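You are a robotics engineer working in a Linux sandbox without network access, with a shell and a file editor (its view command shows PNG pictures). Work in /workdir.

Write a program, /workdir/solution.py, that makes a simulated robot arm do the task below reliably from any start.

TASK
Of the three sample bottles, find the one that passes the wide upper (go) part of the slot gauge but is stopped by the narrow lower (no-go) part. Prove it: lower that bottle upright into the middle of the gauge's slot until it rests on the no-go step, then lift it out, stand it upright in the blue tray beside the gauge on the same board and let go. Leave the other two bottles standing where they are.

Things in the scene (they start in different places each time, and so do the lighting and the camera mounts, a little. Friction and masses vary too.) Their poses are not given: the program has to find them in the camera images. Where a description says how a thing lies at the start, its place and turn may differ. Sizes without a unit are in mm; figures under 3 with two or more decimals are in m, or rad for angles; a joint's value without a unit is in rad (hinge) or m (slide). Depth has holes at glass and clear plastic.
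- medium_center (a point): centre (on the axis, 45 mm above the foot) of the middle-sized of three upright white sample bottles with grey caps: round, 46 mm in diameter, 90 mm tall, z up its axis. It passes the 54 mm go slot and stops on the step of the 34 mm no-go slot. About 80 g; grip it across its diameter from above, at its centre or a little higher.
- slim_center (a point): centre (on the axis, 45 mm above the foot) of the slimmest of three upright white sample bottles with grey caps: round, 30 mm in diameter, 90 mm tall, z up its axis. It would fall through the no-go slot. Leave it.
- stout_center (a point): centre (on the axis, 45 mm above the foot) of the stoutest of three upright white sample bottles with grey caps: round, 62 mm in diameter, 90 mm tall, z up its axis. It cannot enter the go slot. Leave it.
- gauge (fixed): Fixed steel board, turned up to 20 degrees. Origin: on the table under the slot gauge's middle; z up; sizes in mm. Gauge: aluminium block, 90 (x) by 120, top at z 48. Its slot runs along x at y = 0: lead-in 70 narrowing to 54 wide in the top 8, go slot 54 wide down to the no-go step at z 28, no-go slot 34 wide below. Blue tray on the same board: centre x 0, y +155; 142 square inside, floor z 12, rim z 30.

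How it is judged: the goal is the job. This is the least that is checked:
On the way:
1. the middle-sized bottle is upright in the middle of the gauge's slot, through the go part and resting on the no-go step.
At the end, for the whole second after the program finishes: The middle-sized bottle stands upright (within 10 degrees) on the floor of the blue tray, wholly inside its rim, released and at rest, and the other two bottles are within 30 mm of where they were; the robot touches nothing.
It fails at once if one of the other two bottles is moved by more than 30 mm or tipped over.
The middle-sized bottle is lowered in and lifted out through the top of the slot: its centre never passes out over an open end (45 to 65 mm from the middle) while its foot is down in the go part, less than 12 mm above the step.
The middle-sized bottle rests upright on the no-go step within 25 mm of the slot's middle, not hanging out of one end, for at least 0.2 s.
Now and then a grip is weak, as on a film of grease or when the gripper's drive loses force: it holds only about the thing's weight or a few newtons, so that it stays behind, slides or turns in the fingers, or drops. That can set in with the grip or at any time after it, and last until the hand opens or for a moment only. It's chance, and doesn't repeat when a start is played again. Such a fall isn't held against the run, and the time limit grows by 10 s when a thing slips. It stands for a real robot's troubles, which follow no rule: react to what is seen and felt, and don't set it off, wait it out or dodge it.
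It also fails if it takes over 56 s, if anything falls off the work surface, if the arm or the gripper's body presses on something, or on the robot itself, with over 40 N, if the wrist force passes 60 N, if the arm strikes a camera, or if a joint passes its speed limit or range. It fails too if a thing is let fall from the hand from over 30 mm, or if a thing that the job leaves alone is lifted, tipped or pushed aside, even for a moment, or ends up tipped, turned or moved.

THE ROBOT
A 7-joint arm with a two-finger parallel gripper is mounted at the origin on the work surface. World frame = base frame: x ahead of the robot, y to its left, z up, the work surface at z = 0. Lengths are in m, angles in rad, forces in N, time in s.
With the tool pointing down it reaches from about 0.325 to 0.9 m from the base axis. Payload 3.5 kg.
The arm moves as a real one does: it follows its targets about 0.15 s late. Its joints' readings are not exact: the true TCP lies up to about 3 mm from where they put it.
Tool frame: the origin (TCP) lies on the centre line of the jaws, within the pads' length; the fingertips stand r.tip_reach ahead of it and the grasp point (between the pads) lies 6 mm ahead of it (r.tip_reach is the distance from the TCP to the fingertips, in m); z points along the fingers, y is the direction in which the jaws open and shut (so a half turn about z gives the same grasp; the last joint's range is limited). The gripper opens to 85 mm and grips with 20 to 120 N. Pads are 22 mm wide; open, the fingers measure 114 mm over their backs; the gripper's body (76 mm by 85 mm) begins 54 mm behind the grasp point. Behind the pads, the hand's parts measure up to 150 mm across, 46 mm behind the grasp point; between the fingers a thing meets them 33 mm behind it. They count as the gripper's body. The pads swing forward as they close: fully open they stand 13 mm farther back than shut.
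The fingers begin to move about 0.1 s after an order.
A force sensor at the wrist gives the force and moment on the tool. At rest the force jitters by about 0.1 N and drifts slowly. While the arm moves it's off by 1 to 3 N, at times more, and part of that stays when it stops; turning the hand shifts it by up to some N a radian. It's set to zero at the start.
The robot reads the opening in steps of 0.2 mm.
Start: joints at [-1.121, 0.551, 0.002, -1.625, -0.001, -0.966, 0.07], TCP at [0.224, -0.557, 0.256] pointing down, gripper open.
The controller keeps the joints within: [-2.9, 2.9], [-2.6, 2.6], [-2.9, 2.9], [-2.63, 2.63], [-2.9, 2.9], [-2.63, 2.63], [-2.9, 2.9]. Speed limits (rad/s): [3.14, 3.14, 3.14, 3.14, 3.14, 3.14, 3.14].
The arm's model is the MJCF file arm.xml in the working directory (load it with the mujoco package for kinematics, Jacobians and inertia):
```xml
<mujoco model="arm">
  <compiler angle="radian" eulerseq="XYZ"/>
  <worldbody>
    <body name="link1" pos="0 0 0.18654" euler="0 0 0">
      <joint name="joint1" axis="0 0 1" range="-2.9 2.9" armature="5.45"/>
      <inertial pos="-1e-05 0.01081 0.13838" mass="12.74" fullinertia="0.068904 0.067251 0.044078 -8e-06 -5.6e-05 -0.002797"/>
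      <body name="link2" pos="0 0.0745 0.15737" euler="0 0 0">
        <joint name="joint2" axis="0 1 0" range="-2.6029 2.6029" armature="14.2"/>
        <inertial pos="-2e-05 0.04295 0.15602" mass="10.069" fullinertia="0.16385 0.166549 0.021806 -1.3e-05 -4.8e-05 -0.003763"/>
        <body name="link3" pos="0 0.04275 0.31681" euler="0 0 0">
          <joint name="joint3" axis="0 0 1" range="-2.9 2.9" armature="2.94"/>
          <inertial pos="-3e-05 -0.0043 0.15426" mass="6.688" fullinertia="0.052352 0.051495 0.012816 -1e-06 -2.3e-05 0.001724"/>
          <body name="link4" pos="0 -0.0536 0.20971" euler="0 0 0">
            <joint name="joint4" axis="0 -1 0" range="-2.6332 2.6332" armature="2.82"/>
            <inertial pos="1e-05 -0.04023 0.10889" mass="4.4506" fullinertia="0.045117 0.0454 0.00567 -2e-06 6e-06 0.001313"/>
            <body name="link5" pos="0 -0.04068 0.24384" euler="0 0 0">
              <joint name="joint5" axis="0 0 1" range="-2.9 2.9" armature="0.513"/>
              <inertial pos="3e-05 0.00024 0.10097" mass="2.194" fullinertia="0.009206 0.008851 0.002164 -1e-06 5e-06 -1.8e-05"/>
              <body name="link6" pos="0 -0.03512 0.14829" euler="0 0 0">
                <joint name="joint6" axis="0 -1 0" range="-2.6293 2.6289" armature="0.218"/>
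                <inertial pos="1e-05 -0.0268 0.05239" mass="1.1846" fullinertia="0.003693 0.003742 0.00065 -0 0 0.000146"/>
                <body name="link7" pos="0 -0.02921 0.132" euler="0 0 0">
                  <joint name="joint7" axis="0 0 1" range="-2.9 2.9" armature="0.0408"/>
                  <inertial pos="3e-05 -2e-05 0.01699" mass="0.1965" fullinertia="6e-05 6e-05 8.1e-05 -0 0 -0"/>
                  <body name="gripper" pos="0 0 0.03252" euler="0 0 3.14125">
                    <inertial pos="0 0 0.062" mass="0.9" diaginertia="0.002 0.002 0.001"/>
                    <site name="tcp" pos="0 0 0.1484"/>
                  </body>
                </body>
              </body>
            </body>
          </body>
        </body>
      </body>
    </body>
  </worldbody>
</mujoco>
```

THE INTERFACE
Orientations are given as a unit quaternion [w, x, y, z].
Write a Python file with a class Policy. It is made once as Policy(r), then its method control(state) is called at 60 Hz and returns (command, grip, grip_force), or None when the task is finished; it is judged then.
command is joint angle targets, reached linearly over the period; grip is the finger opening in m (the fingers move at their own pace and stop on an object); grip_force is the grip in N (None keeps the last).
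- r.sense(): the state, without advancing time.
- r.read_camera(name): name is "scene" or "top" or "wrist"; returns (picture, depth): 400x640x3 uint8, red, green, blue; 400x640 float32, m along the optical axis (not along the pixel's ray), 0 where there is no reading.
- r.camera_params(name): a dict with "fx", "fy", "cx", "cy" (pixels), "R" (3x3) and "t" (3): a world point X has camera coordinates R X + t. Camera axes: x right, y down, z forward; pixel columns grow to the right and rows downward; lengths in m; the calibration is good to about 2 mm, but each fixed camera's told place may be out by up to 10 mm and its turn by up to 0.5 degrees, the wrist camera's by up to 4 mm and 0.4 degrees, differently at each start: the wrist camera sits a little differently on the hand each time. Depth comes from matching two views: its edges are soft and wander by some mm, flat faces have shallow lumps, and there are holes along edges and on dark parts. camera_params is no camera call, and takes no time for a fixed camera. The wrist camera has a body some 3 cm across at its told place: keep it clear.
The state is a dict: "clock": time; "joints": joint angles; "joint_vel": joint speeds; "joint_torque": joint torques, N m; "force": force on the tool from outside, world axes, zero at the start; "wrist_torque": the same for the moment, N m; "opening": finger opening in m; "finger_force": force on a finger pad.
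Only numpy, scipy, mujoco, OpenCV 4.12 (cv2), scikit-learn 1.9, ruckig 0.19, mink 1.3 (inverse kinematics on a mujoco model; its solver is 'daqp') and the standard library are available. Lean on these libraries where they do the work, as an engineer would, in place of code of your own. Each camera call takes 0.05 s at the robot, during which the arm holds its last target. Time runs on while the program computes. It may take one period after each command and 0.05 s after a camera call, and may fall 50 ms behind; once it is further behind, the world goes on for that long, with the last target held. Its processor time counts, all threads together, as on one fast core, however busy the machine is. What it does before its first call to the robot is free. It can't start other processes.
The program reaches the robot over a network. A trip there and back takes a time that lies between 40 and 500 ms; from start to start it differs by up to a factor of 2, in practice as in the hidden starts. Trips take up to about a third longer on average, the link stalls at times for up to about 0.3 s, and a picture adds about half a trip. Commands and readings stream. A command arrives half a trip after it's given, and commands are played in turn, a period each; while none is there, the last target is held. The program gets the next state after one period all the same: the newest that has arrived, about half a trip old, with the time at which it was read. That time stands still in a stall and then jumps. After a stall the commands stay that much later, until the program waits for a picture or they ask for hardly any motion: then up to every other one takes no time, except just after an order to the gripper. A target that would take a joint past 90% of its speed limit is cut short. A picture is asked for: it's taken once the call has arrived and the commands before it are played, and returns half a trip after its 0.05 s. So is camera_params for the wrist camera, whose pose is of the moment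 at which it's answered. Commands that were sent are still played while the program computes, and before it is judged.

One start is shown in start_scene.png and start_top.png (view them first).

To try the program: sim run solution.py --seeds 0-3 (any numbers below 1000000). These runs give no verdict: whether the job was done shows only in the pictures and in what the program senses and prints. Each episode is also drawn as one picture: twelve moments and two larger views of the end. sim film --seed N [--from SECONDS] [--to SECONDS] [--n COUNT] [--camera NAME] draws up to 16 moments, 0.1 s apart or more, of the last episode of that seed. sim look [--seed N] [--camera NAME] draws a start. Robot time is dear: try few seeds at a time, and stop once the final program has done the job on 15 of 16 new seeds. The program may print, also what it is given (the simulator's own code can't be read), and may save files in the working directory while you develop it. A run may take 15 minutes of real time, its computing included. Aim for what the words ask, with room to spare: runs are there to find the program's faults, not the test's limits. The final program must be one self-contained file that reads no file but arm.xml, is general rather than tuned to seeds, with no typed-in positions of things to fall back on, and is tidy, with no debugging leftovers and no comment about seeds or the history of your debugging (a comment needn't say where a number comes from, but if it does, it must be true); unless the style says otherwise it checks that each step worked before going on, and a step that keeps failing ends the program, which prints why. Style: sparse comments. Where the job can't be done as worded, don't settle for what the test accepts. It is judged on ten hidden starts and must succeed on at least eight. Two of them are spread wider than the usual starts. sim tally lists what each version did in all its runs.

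View /workdir/start_scene.png

View /workdir/start_top.png

```bash
cd /workdir; ls -la; sim --help; sim run --help; sim film --help; sim look --help; nproc
```

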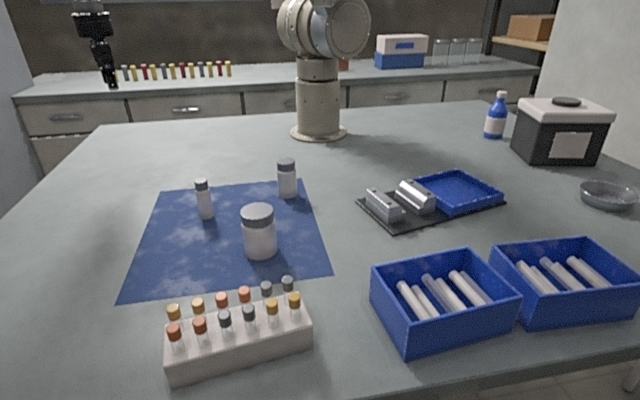

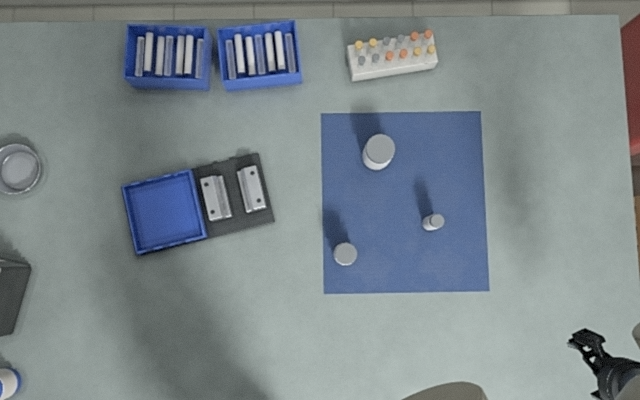

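```text
total 704
drwxr-xr-x  3 agent agent   4096 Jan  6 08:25 .
drwxr-xr-x 23 root  root    4096 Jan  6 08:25 ..
-rw-r--r--  1 agent agent   2423 Jan  1  1970 arm.xml
drwxr-xr-x  2 agent agent   4096 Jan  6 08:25 pics
-rw-r--r--  1 agent agent 372173 Jan  1  1970 start_scene.png
-rw-r--r--  1 agent agent 327778 Jan  1  1970 start_top.png
usage: sim [-h] {run,look,film,tally} ...

positional arguments:
  {run,look,film,tally}

options:
  -h, --help            show this help message and exit
usage: sim run [-h] [--seeds SEEDS] [--film] program

positional arguments:
  program

options:
  -h, --help     show this help message and exit
  --seeds SEEDS
  --film
usage: sim film [-h] [--seed SEED] [--from START] [--to STOP] [--n N]
                [--camera CAMERA]

options:
  -h, --help       show this help message and exit
  --seed SEED
  --from START
  --to STOP
  --n N
  --camera CAMERA
usage: sim look [-h] [--seed SEED] [--camera CAMERA]

options:
  -h, --help       show this help message and exit
  --seed SEED
  --camera CAMERA
4
```

```bash
cd /workdir; mkdir -p dev; cat > dev/grab.py <<'E'
import numpy as np, pickle, time
class Policy:
    def __init__(s,r):
        s.r=r; d={}
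        print(r.sense(), r.tip_reach, [a for a in dir(r) if not a.startswith('_')])
        for n in ('top','scene','wrist'):
            d[n]=r.read_camera(n)+(r.camera_params(n),); print(n,d[n][2], r.sense()['clock'])
        d['s']=r.sense()
        pickle.dump(d,open('/workdir/dev/g_%d.pkl'%int(time.time()*1000),'wb'))
    def control(s,st): return None
E
sim run dev/grab.py --seeds 0-5; ls dev pics
```

```text
seed 0: ran (1.87 s)
  peaks (forces smoothed over 0.04 s; joint_speed as a share of its limit): {'wrist_N': 0.31, 'joint_speed': 0.0}
  printed:
    {'clock': 0.0, 'joints': array([-1.12122964e+00,  5.60178676e-01,  3.23003591e-03, -1.62996251e+00,
            3.65167332e-05, -9.65521776e-01,  7.03290958e-02]), 'joint_vel': array([-0.00406414, -0.00329483, -0.00390173,  0.00108828,  0.00073707,
            0.00391893,  0.00043336]), 'joint_torque': array([-1.71979158e-02, -6.62399704e+01, -5.71029244e+00,  1.69864429e+01,
           -1.20430439e+00, -8.11503974e-02,  1.68056259e-02]), 'force': array([0., 0., 0.]), 'wrist_torque': array([-0.00182442, -0.0011801 , -0.00274422]), 'finger_force': 0.0, 'opening': 0.085426} 0.025 ['PlanningError', 'camera_params', 'read_camera', 'sense', 'tip_reach']
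    top {'fx': 555.2671326279908, 'fy': 555.2671326279908, 'cx': 322.5643092630686, 'cy': 194.51005344480123, 'R': array([[-0.01016547, -0.99994714,  0.00154339],
           [-0.98981194,  0.0098432 , -0.14204025],
           [ 0.14201755, -0.00297157, -0.98985968]]), 't': array([-0.11304169,  0.57444894,  1.11904387])} 0.125
    scene {'fx': 370.62641866709055, 'fy': 370.62641866709055, 'cx': 318.4993561221687, 'cy': 197.00032258027264, 'R': array([[ 0.16206278,  0.98674802,  0.00800006],
           [ 0.51381427, -0.07746146, -0.85439723],
           [-0.84245508,  0.14257654, -0.51955883]]), 't': array([ 0.01303194, -0.24617273,  1.30478582])} 0.2667
    wrist {'fx': 326.1753315346369, 'fy': 326.1753315346369, 'cx': 323.7107733104482, 'cy': 199.46793830405124, 'R': array([[-9.27747574e-01, -3.73208283e-01,  1.29589834e-04],
           [-3.56049694e-01,  8.85197507e-01,  2.99422760e-01],
           [-1.11861767e-01,  2.77742599e-01, -9.54120534e-01]]), 't': array([0.0055326 , 0.53074137, 0.55081607])} 0.525
seed 1: ran (1.78 s)
  peaks (forces smoothed over 0.04 s; joint_speed as a share of its limit): {'wrist_N': 0.31, 'joint_speed': 0.0}
  printed:
    {'clock': 0.0, 'joints': array([-1.12121144e+00,  5.60195355e-01,  3.20465519e-03, -1.62998062e+00,
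            4.16578481e-05, -9.65473638e-01,  7.02931233e-02]), 'joint_vel': array([-0.00370689, -0.00238755,  0.00075924,  0.00320173,  0.00104373,
            0.00206454,  0.00113327]), 'joint_torque': array([-1.47590724e-02, -6.62218231e+01, -5.70156837e+00,  1.70080452e+01,
           -1.18813899e+00, -7.41805586e-02,  1.65214878e-02]), 'force': array([0., 0., 0.]), 'wrist_torque': array([ 0.00270802, -0.00619583,  0.0018331 ]), 'finger_force': 0.0, 'opening': 0.085426} 0.025 ['PlanningError', 'camera_params', 'read_camera', 'sense', 'tip_reach']
    top {'fx': 555.2671326279908, 'fy': 555.2671326279908, 'cx': 322.5643092630686, 'cy': 194.51005344480123, 'R': array([[-0.01982702, -0.99978272, -0.0064346 ],
           [-0.98830598,  0.02057183, -0.15108966],
           [ 0.1511892 ,  0.0033637 , -0.98849912]]), 't': array([-0.08783645,  0.56609826,  1.13544134])} 0.1083
    scene {'fx': 370.62641866709055, 'fy': 370.62641866709055, 'cx': 318.4993561221687, 'cy': 197.00032258027264, 'R': array([[ 0.20154069,  0.97942401,  0.01048633],
           [ 0.47849465, -0.08910924, -0.87355733],
           [-0.8546486 ,  0.181075  , -0.48660828]]), 't': array([-0.01867215, -0.23737505,  1.29968797])} 0.2417
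    wrist {'fx': 326.1753315346369, 'fy': 326.1753315346369, 'cx': 323.7107733104482, 'cy': 199.46793830405124, 'R': array([[-9.27696555e-01, -3.73335101e-01,  6.53331609e-05],
           [-3.56180295e-01,  8.85121163e-01,  2.99493113e-01],
           [-1.11869120e-01,  2.77815459e-01, -9.54098460e-01]]), 't': array([0.00556834, 0.53071229, 0.55080968])} 0.4583
seed 2: ran (1.9 s)
  peaks (forces smoothed over 0.04 s; joint_speed as a share of its limit): {'wrist_N': 0.31, 'joint_speed': 0.0}
  printed:
    {'clock': 0.0, 'joints': array([-1.12118694e+00,  5.60195978e-01,  3.21636033e-03, -1.62996420e+00,
            2.18573065e-05, -9.65459037e-01,  7.03052521e-02]), 'joint_vel': array([-9.82133376e-05, -1.41281687e-03, -4.14411447e-04, -6.92754526e-04,
            7.42146510e-04,  8.17998162e-04,  3.78093577e-04]), 'joint_torque': array([-1.75253002e-02, -6.62384803e+01, -5.72869096e+00,  1.69862449e+01,
           -1.19933274e+00, -7.99187652e-02, -2.82355994e-03]), 'force': array([0., 0., 0.]), 'wrist_torque': array([ 0.00068201,  0.00355807, -0.00193786]), 'finger_force': 0.0, 'opening': 0.085426} 0.025 ['PlanningError', 'camera_params', 'read_camera', 'sense', 'tip_reach']
    top {'fx': 555.2671326279908, 'fy': 555.2671326279908, 'cx': 322.5643092630686, 'cy': 194.51005344480123, 'R': array([[ 0.01381996, -0.9995668 ,  0.02598498],
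           [-0.98884813, -0.01751644, -0.14789373],
           [ 0.14828483, -0.02365131, -0.98866184]]), 't': array([-0.12537063,  0.57499418,  1.14177744])} 0.2167
    scene {'fx': 370.62641866709055, 'fy': 370.62641866709055, 'cx': 318.4993561221687, 'cy': 197.00032258027264, 'R': array([[ 0.14486216,  0.98930626, -0.01697294],
           [ 0.50437011, -0.08859009, -0.85893107],
           [-0.85124952,  0.11586597, -0.51180986]]), 't': array([ 0.0341108 , -0.25881372,  1.31104744])} 0.3667
    wrist {'fx': 326.1753315346369, 'fy': 326.1753315346369, 'cx': 323.7107733104482, 'cy': 199.46793830405124, 'R': array([[-9.27738037e-01, -3.73231995e-01,  1.13978988e-04],
           [-3.56072233e-01,  8.85175684e-01,  2.99460471e-01],
           [-1.11869120e-01,  2.77780285e-01, -9.54108701e-01]]), 't': array([0.00553526, 0.53071979, 0.55081848])} 0.575
seed 3: ran (1.78 s)
  peaks (forces smoothed over 0.04 s; joint_speed as a share of its limit): {'wrist_N': 0.31, 'joint_speed': 0.0}
  printed:
    {'clock': 0.0, 'joints': array([-1.12120460e+00,  5.60192703e-01,  3.19818285e-03, -1.62996627e+00,
            6.61523480e-05, -9.65483227e-01,  7.03109909e-02]), 'joint_vel': array([-1.37343418e-03, -9.30658516e-04, -2.36058021e-03, -1.23943404e-04,
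           -4.41446650e-04, -1.27631269e-03,  5.95054517e-05]), 'joint_torque': array([ 8.98950528e-04, -6.62307307e+01, -5.71921645e+00,  1.69696718e+01,
           -1.19980453e+00, -6.93856106e-02,  2.03089092e-02]), 'force': array([0., 0., 0.]), 'wrist_torque': array([-0.00180231, -0.00250553, -0.00383139]), 'finger_force': 0.0, 'opening': 0.085426} 0.025 ['PlanningError', 'camera_params', 'read_camera', 'sense', 'tip_reach']
    top {'fx': 555.2671326279908, 'fy': 555.2671326279908, 'cx': 322.5643092630686, 'cy': 194.51005344480123, 'R': array([[ 0.02342687, -0.99971186, -0.00523256],
           [-0.99292659, -0.02265785, -0.11654789],
           [ 0.11639575,  0.0079259 , -0.99317129]]), 't': array([-0.10807861,  0.55013229,  1.1615749 ])} 0.1083
    scene {'fx': 370.62641866709055, 'fy': 370.62641866709055, 'cx': 318.4993561221687, 'cy': 197.00032258027264, 'R': array([[ 0.16127092,  0.98688221, -0.0074293 ],
           [ 0.5071893 , -0.0893351 , -0.85719208],
           [-0.84661131,  0.13447209, -0.51494325]]), 't': array([ 0.02321744, -0.26347491,  1.31378242])} 0.2583
    wrist {'fx': 326.1753315346369, 'fy': 326.1753315346369, 'cx': 323.7107733104482, 'cy': 199.46793830405124, 'R': array([[-9.27696555e-01, -3.73335101e-01,  6.53331609e-05],
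           [-3.56180295e-01,  8.85121163e-01,  2.99493113e-01],
           [-1.11869120e-01,  2.77815459e-01, -9.54098460e-01]]), 't': array([0.00557006, 0.53071122, 0.55080829])} 0.45
seed 4: ran (2.04 s)
  peaks (forces smoothed over 0.04 s; joint_speed as a share of its limit): {'wrist_N': 0.31, 'joint_speed': 0.0}
  printed:
    {'clock': 0.0, 'joints': array([-1.12120715e+00,  5.60196121e-01,  3.21122112e-03, -1.62995168e+00,
            4.54542409e-05, -9.65484468e-01,  7.02714971e-02]), 'joint_vel': array([-2.32746428e-03, -3.36792312e-03, -3.00003193e-03,  1.66444950e-03,
            4.95524593e-04, -2.79226646e-04,  5.31712344e-05]), 'joint_torque': array([-1.10128226e-02, -6.62531670e+01, -5.72584806e+00,  1.69895729e+01,
           -1.20805997e+00, -5.60281998e-02, -7.21974371e-03]), 'force': array([0., 0., 0.]), 'wrist_torque': array([ 0.0071165 , -0.00511137,  0.00764231]), 'finger_force': 0.0, 'opening': 0.085426} 0.025 ['PlanningError', 'camera_params', 'read_camera', 'sense', 'tip_reach']
    top {'fx': 555.2671326279908, 'fy': 555.2671326279908, 'cx': 322.5643092630686, 'cy': 194.51005344480123, 'R': array([[ 0.00925659, -0.99985093, -0.01457522],
           [-0.98817939, -0.00691607, -0.15314587],
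           [ 0.15302224,  0.01582054, -0.9880961 ]]), 't': array([-0.10291831,  0.56770374,  1.13708408])} 0.1667
    scene {'fx': 370.62641866709055, 'fy': 370.62641866709055, 'cx': 318.4993561221687, 'cy': 197.00032258027264, 'R': array([[ 0.16232787,  0.98669209, -0.00940105],
           [ 0.47738479, -0.08686909, -0.8743898 ],
           [-0.86357016,  0.13744992, -0.48513307]]), 't': array([-3.09287267e-04, -2.12032611e-01,  1.31781183e+00])} 0.35
    wrist {'fx': 326.1753315346369, 'fy': 326.1753315346369, 'cx': 323.7107733104482, 'cy': 199.46793830405124, 'R': array([[-9.27719509e-01, -3.73278051e-01,  9.63230586e-05],
           [-3.56122937e-01,  8.85160644e-01,  2.99444634e-01],
           [-1.11861371e-01,  2.77766326e-01, -9.54113673e-01]]), 't': array([0.0055484 , 0.53073467, 0.55081505])} 0.6667
seed 5: ran (2.14 s)
  peaks (forces smoothed over 0.04 s; joint_speed as a share of its limit): {'wrist_N': 0.31, 'joint_speed': 0.0}
  printed:
    {'clock': 0.0, 'joints': array([-1.12120323e+00,  5.60176823e-01,  3.20648887e-03, -1.62999403e+00,
            4.89115120e-05, -9.65507335e-01,  7.02659849e-02]), 'joint_vel': array([-0.00281938, -0.00444861, -0.00113557,  0.0010502 ,  0.0006354 ,
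           -0.00287106, -0.00136326]), 'joint_torque': array([-3.44362469e-03, -6.62575746e+01, -5.70921576e+00,  1.69613187e+01,
           -1.21133470e+00, -8.44256205e-02,  2.42112691e-02]), 'force': array([0., 0., 0.]), 'wrist_torque': array([-0.00060143,  0.00160983,  0.00258057]), 'finger_force': 0.0, 'opening': 0.085426} 0.025 ['PlanningError', 'camera_params', 'read_camera', 'sense', 'tip_reach']
    top {'fx': 555.2671326279908, 'fy': 555.2671326279908, 'cx': 322.5643092630686, 'cy': 194.51005344480123, 'R': array([[-0.01880243, -0.99968107,  0.01685928],
           [-0.99018768,  0.0162832 , -0.138792  ],
           [ 0.13847321, -0.01930348, -0.99017804]]), 't': array([-0.10542457,  0.56195473,  1.12915622])} 0.1167
    scene {'fx': 370.62641866709055, 'fy': 370.62641866709055, 'cx': 318.4993561221687, 'cy': 197.00032258027264, 'R': array([[ 0.16327274,  0.98644239,  0.01653577],
           [ 0.49828744, -0.06798592, -0.86434226],
           [-0.85149964,  0.1493631 , -0.5026321 ]]), 't': array([ 0.01595535, -0.23887208,  1.30994427])} 0.5083
    wrist {'fx': 326.1753315346369, 'fy': 326.1753315346369, 'cx': 323.7107733104482, 'cy': 199.46793830405124, 'R': array([[-9.27715025e-01, -3.73289196e-01,  8.73703884e-05],
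           [-3.56132752e-01,  8.85147154e-01,  2.99472834e-01],
           [-1.11867309e-01,  2.77794333e-01, -9.54104823e-01]]), 't': array([0.00555369, 0.53071794, 0.55081333])} 0.7917
6 run
dev:
g_1799223928664.pkl
g_1799223928675.pkl
g_1799223928691.pkl
g_1799223928757.pkl
g_1799223932201.pkl
g_1799223932204.pkl
grab.py

pics:
```

```bash
cd /workdir; cat > dev/v.py <<'E'
import numpy as np,pickle,glob,cv2
def cloud(d,p):
    v,u=np.mgrid[:400,:640]
    c=np.stack([(u-p['cx'])/p['fx']*d,(v-p['cy'])/p['fy']*d,d],-1)
    return (c-p['t'])@p['R']
if __name__=='__main__':
  rows=[]
  for f in sorted(glob.glob('dev/g_*.pkl')):
    D=pickle.load(open(f,'rb')); im,d,p=D['top']; P=cloud(d,p)
    print(-p['R'].T@p['t'], -D['scene'][2]['R'].T@D['scene'][2]['t'])
    h=cv2.applyColorMap(np.clip((P[...,2]+.01)/.11*255,0,255).astype('u1'),cv2.COLORMAP_TURBO);h[d==0]=0
    rows.append(np.hstack([im[...,::-1],h,D['scene'][0][...,::-1]]))
  cv2.imwrite('dev/a.png',np.vstack(rows[:3]));cv2.imwrite('dev/b.png',np.vstack(rows[3:]))
  cv2.imwrite('dev/w.png',D['wrist'][0][...,::-1])
  import mujoco
  m=mujoco.MjModel.from_xml_path('arm.xml');dd=mujoco.MjData(m);dd.qpos[:]=D['s']['joints'];mujoco.mj_forward(m,dd)
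  R=dd.site_xmat[0].reshape(3,3);x=dd.site_xpos[0];p=D['wrist'][2]
  print(R,x);print(R.T@(-p['R'].T@p['t']-x));print(R.T@p['R'].T)
E
python3 dev/v.py
```

View /workdir/dev/a.png

View /workdir/dev/b.png

View /workdir/dev/w.png

```text
[ 0.41357054 -0.10478918  1.21719407] [ 1.24215041 -0.22311751  0.45084727]
[ 0.40100626 -0.08823994  1.21712757] [ 1.24162504 -0.20858015  0.44928282]
[ 0.3860703  -0.10328233  1.20734917] [ 1.22812239 -0.23820536  0.42527402]
[ 0.40852343 -0.11536481  1.18946575] [ 1.22359851 -0.21795998  0.46747944]
[ 0.39810053 -0.09274472  1.19783789] [ 1.23183896 -0.22763631  0.45168897]
[ 0.38794665 -0.11696598  1.20898977] [ 1.23929433 -0.19924704  0.45391203]
[[ 3.73264953e-01 -9.27713710e-01 -4.53290041e-03]
 [-9.27616335e-01 -3.73291571e-01  1.34661942e-02]
 [-1.41848665e-02 -8.21665885e-04 -9.99899052e-01]] [ 0.22311901 -0.55310007  0.24911006]
[ 0.07323848 -0.00514742 -0.11855055]
[[-2.77279267e-05 -9.58265265e-01 -2.85880535e-01]
 [ 9.99999579e-01 -2.88919812e-04  8.71461587e-04]
 [-9.17687919e-04 -2.85880391e-01  9.58264869e-01]]
```

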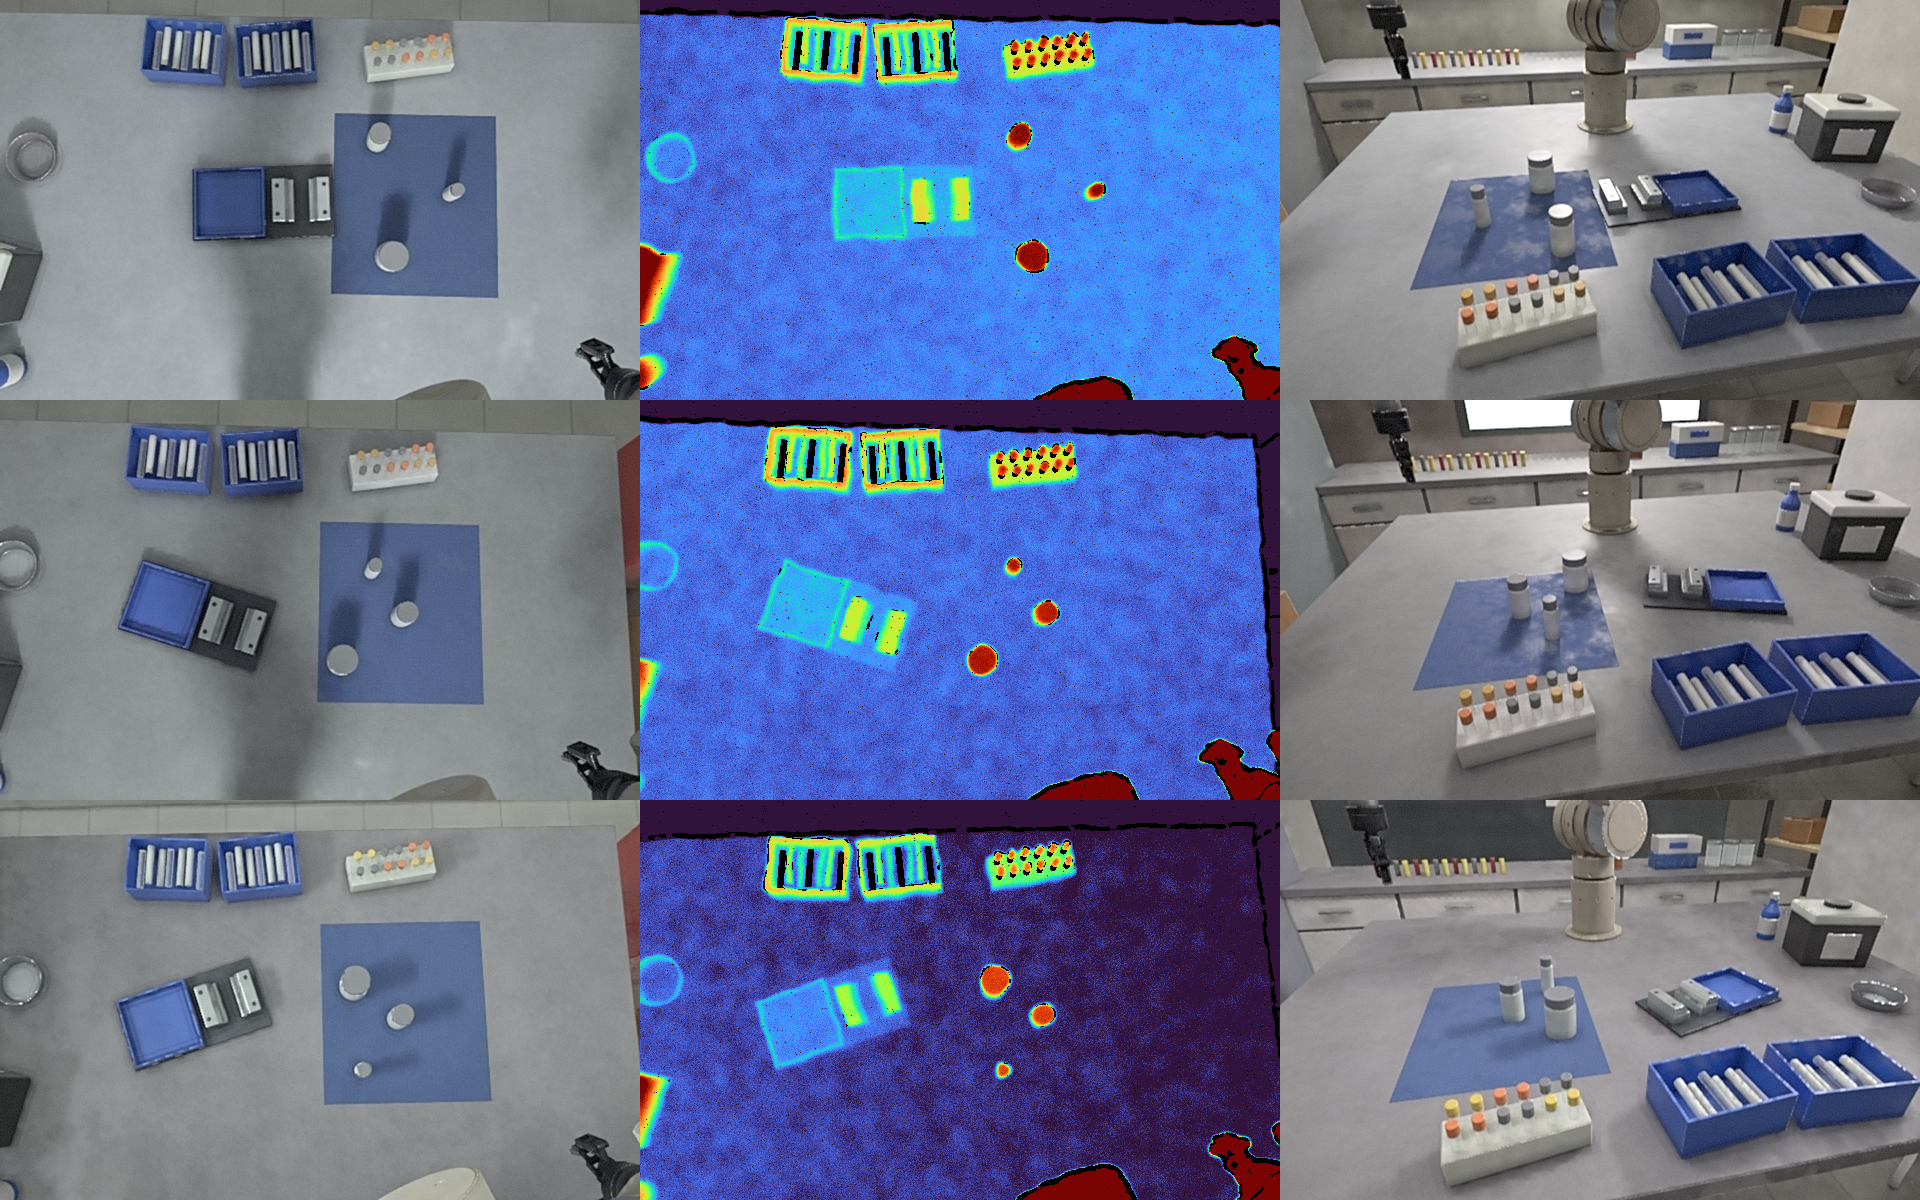

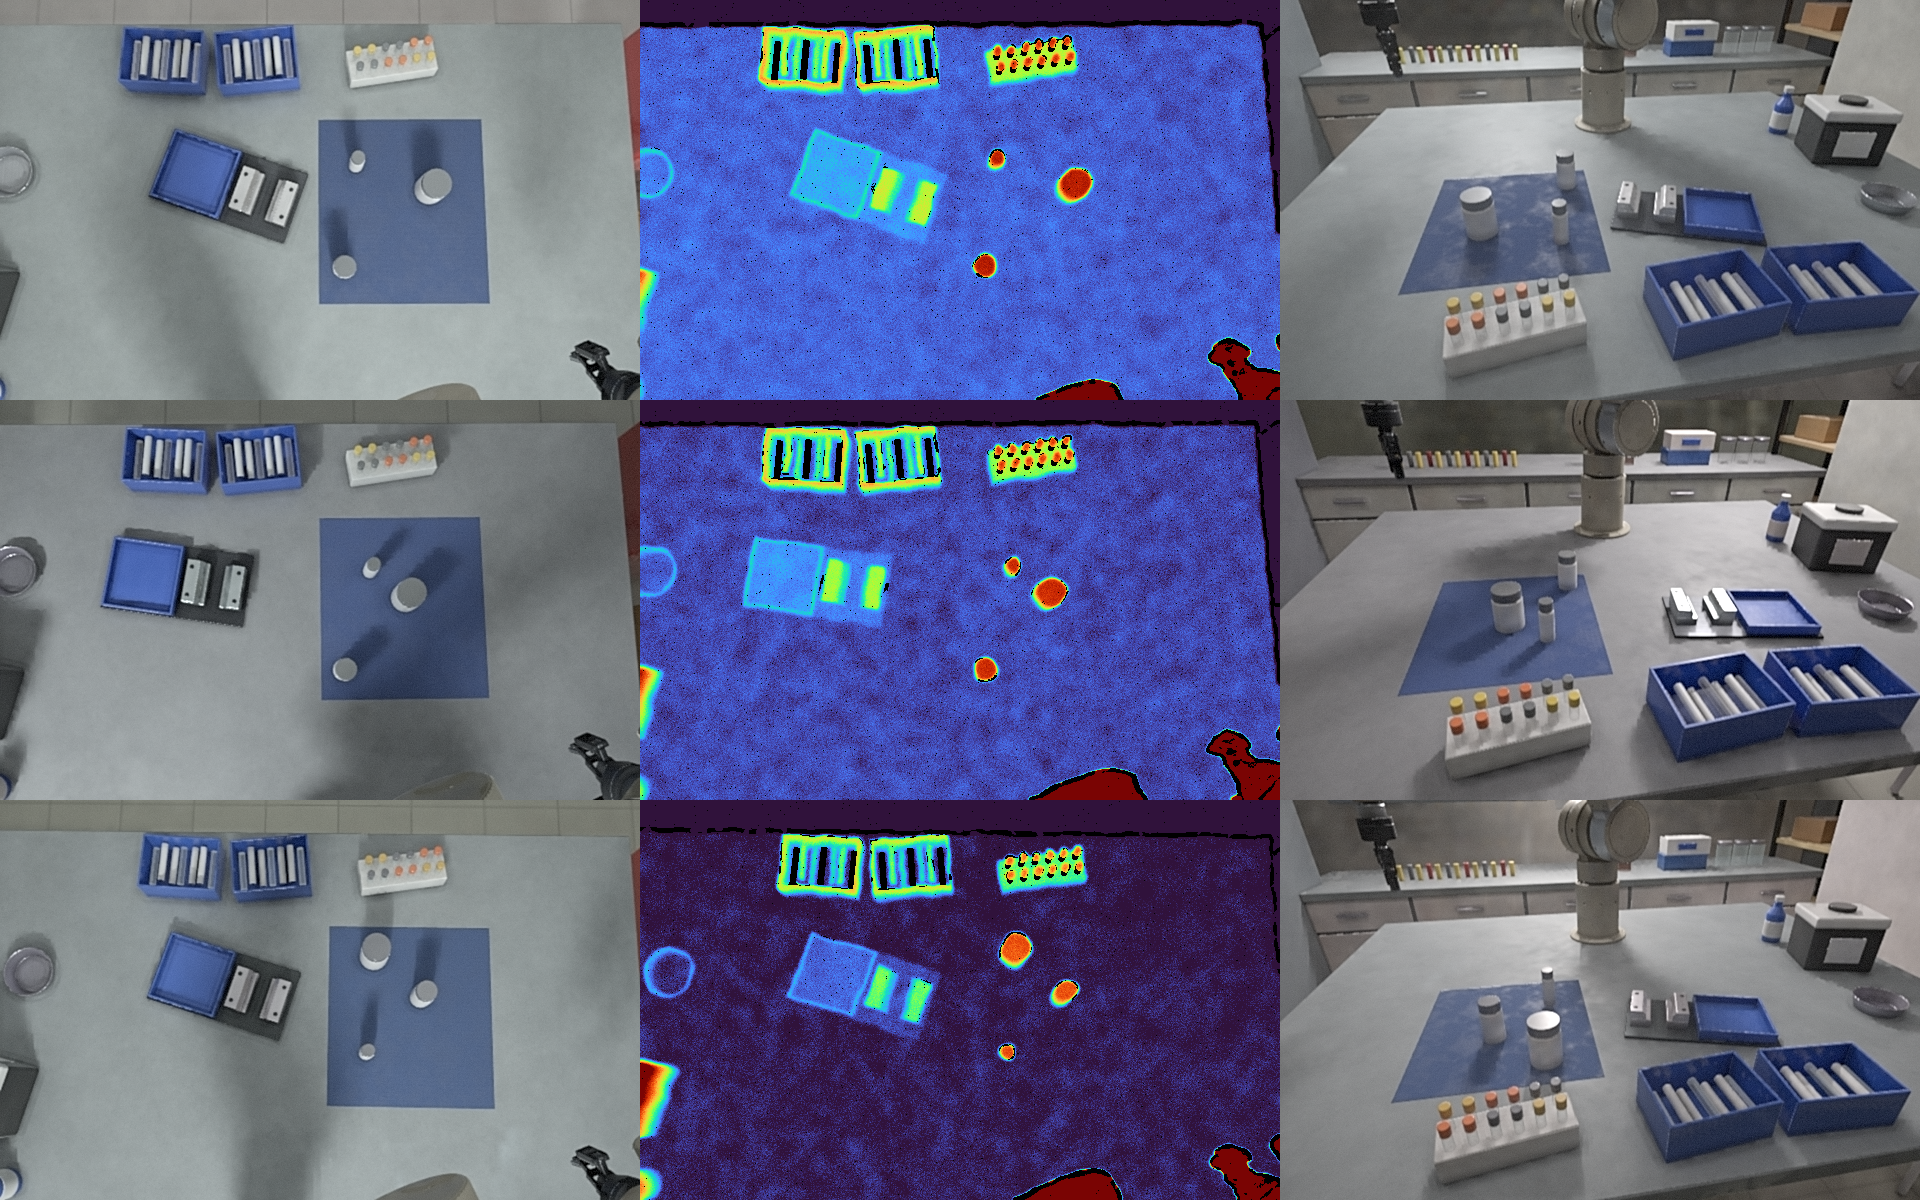

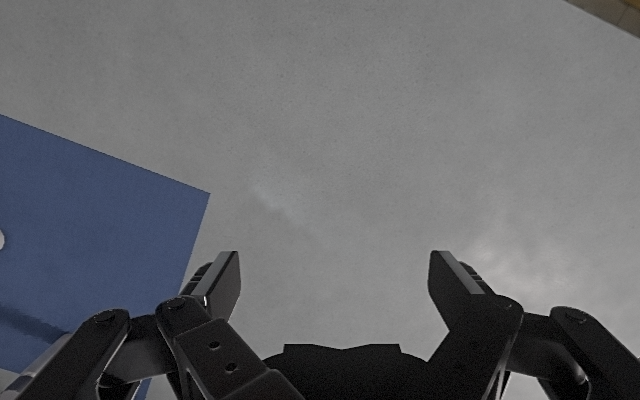

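```bash
cd /workdir; cat > dev/per.py <<'E'
import numpy as np, cv2
from scipy import ndimage
def cloud(depth, cam):
    v, u = np.mgrid[:depth.shape[0], :depth.shape[1]]
    rays = np.stack([(u - cam['cx']) / cam['fx'], (v - cam['cy']) / cam['fy'], np.ones(u.shape)], -1)
    pts = (rays * depth[..., None] - cam['t']) @ cam['R']
    pts[depth <= 0] = np.nan
    return pts
def level(pts):
    p = pts[::4, ::4].reshape(-1, 3)
    p = p[np.abs(p[:, 2]) < 0.03]
    A = np.c_[p[:, :2], np.ones(len(p))]
    c = np.array([0, 0, np.median(p[:, 2])])
    for tol in (0.01, 0.006, 0.004, 0.003):
        k = np.abs(A @ c - p[:, 2]) < tol
        c = np.linalg.lstsq(A[k], p[k, 2], rcond=None)[0]
    pts[..., 2] -= pts[..., :2] @ c[:2] + c[2]
    return pts
CELL=0.003; X0=np.array([0.15,-0.7]); SH=(290,470)
def height_map(pts):
    p = pts[np.isfinite(pts[..., 2])]
    ij = np.round((p[:, :2] - X0) / CELL).astype(int)
    k = ((ij >= 0) & (ij < SH)).all(1)
    idx = np.ravel_multi_index(ij[k].T, SH)
    n = np.bincount(idx, minlength=SH[0]*SH[1]).reshape(SH)
    s = np.bincount(idx, p[k, 2], SH[0]*SH[1]).reshape(SH)
    return (s / np.maximum(n, 1)).astype(np.float32)
def board_height(x, y):
    x, ay, ty = np.abs(x), np.abs(y), np.abs(y - 0.155)
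    h = np.where((x < 0.075) & (y > -0.08) & (y < 0.23), 0.008, 0.0)
    jaw = np.where(ay < 0.027, 0.028, np.minimum(0.048, 0.013 + ay))
    h = np.where((x < 0.045) & (ay > 0.017) & (ay < 0.06), jaw, h)
    box = np.maximum(x, ty)
    return np.where(box < 0.071, 0.012, np.where(box < 0.075, 0.03, h))
def rot(a): return np.array([[np.cos(a), -np.sin(a)], [np.sin(a), np.cos(a)]])
def find_board(pts):
    H = cv2.GaussianBlur(np.clip(height_map(pts), 0, 0.07), (0, 0), 1)
    g = np.stack(np.mgrid[-55:56, -60:61], -1) * CELL
    best = None
    for a in np.radians(np.arange(-40, 41, 4)):
        l = g @ rot(a) + (0, 0.075)
        T = cv2.GaussianBlur(board_height(l[..., 0], l[..., 1]).astype(np.float32), (0, 0), 1)
        m = ((np.abs(l[..., 0]) < 0.09) & (np.abs(l[..., 1]-0.075) < 0.165)).astype(np.float32)
        e = cv2.matchTemplate(H, T, cv2.TM_SQDIFF, mask=m) / m.sum()
        i = np.unravel_index(e.argmin(), e.shape)
        if best is None or e[i] < best[0]:
            best = e[i], X0 + (np.array(i) + (55, 60)) * CELL - rot(a) @ (0, 0.075), a
    return np.sqrt(best[0]), best[1], best[2]
def find_bottles(pts):
    z = np.nan_to_num(pts[..., 2])
    lab, n = ndimage.label(ndimage.binary_closing(z > 0.035,iterations=2))
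    out = []
    for i, sl in enumerate(ndimage.find_objects(lab), 1):
        p = pts[sl][(lab[sl] == i)&(z[sl]>0.035)]
        if len(p) < 40: continue
        top = np.percentile(p[:, 2], 85)
        if not 0.075 < top < 0.105: continue
        cap = p[p[:, 2] > top - 0.02, :2]
        c = cap.mean(0)
        d = 4 * np.sqrt(np.linalg.eigvalsh(np.cov(cap.T)))
        d2 = 4 * np.sqrt(np.linalg.eigvalsh(np.cov(p[:,:2].T)))
        out.append((c, d, d2,top))
    return out
if __name__=='__main__':
    import glob,pickle,time
    np.set_printoptions(precision=4,suppress=True)
    for f in sorted(glob.glob('dev/g_*.pkl')):
        D=pickle.load(open(f,'rb')); im,d,p=D['top']; t=time.time(); P=level(cloud(d,p))
        print(find_board(P),time.time()-t)
        for b in find_bottles(P): print('  ',b)
E
python3 dev/per.py
```

```text
(np.float32(0.0036184592), array([ 0.5392, -0.0488]), np.float64(0.06981317007977318)) 0.18406081199645996
   (array([ 0.8609, -0.2758]), array([0.0695, 0.2007]), array([0.0807, 0.2137]), np.float64(0.07577123782854742))
   (array([ 0.6721, -0.2103]), array([0.041 , 0.0488]), array([0.0456, 0.0572]), np.float64(0.09136488618080836))
   (array([ 0.561 , -0.3676]), array([0.0243, 0.0318]), array([0.0305, 0.0384]), np.float64(0.08971430580107563))
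   (array([ 0.4245, -0.2387]), array([0.0586, 0.0596]), array([0.0616, 0.0645]), np.float64(0.09054428376481694))
   (array([0.1737, 0.5253]), array([0.0136, 0.0501]), array([0.0206, 0.06  ]), np.float64(0.0831570387922039))
(np.float32(0.00342227), array([0.5103, 0.0739]), np.float64(-0.2792526803190927)) 0.1666579246520996
   (array([ 0.8684, -0.2675]), array([0.0691, 0.2084]), array([0.0814, 0.2156]), np.float64(0.07614574562080803))
   (array([ 0.6346, -0.2202]), array([0.0256, 0.0276]), array([0.0314, 0.0358]), np.float64(0.08910947649337735))
   (array([ 0.5367, -0.288 ]), array([0.0435, 0.045 ]), array([0.0476, 0.0521]), np.float64(0.08974947678534714))
   (array([ 0.4378, -0.156 ]), array([0.0536, 0.0586]), array([0.0597, 0.0649]), np.float64(0.09190751141436086))
(np.float32(0.0038901507), array([0.5607, 0.1039]), np.float64(0.2792526803190927)) 0.162614107131958
   (array([ 0.8533, -0.2549]), array([0.0679, 0.2063]), array([0.0796, 0.2117]), np.float64(0.07642778269404853))
   (array([ 0.5878, -0.166 ]), array([0.0556, 0.0604]), array([0.0601, 0.0687]), np.float64(0.09147729222860995))
   (array([ 0.5138, -0.2622]), array([0.0391, 0.0448]), array([0.0451, 0.0513]), np.float64(0.09202750141782547))
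   (array([ 0.4036, -0.1773]), array([0.0231, 0.0234]), array([0.0298, 0.0314]), np.float64(0.088771101529364))
   (array([0.3731, 0.534 ]), array([0.0141, 0.0839]), array([0.0253, 0.1388]), np.float64(0.09210412624061327))
(np.float32(0.003170743), array([0.5713, 0.0065]), np.float64(-0.3490658503988659)) 0.1601722240447998
   (array([ 0.8652, -0.2717]), array([0.0681, 0.2048]), array([0.079 , 0.2145]), np.float64(0.0769126964072239))
   (array([ 0.6406, -0.1889]), array([0.0262, 0.0304]), array([0.0306, 0.0357]), np.float64(0.08942476094996998))
   (array([ 0.5863, -0.345 ]), array([0.0563, 0.065 ]), array([0.0633, 0.0759]), np.float64(0.09086936381060962))
   (array([ 0.4254, -0.1609]), array([0.0397, 0.041 ]), array([0.0446, 0.0467]), np.float64(0.09080844658488499))
(np.float32(0.0032103253), array([0.5896, 0.1167]), np.float64(-0.13962634015954636)) 0.15772724151611328
   (array([ 0.8559, -0.2719]), array([0.0678, 0.199 ]), array([0.0787, 0.2073]), np.float64(0.07766412031201955))
   (array([ 0.6127, -0.2183]), array([0.0249, 0.0302]), array([0.0303, 0.0394]), np.float64(0.08958842491037547))
   (array([ 0.5559, -0.2932]), array([0.0546, 0.06  ]), array([0.0616, 0.0694]), np.float64(0.09103205319550564))
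   (array([ 0.4044, -0.1569]), array([0.04  , 0.0422]), array([0.0456, 0.0477]), np.float64(0.09019137707757077))
   (array([0.3938, 0.5196]), array([0.0142, 0.0675]), array([0.018 , 0.1194]), np.float64(0.07536574450056455))
(np.float32(0.0034470118), array([0.5733, 0.0409]), np.float64(-0.2792526803190927)) 0.1606295108795166
   (array([ 0.8532, -0.2704]), array([0.0674, 0.2064]), array([0.0801, 0.2152]), np.float64(0.07616438710329608))
   (array([ 0.6621, -0.2082]), array([0.0562, 0.0634]), array([0.06  , 0.0713]), np.float64(0.09070508408411576))
   (array([ 0.5718, -0.3097]), array([0.037 , 0.0506]), array([0.0421, 0.0596]), np.float64(0.09001705302171796))
   (array([ 0.4468, -0.1901]), array([0.025 , 0.0268]), array([0.0293, 0.0307]), np.float64(0.09009749551966173))
```

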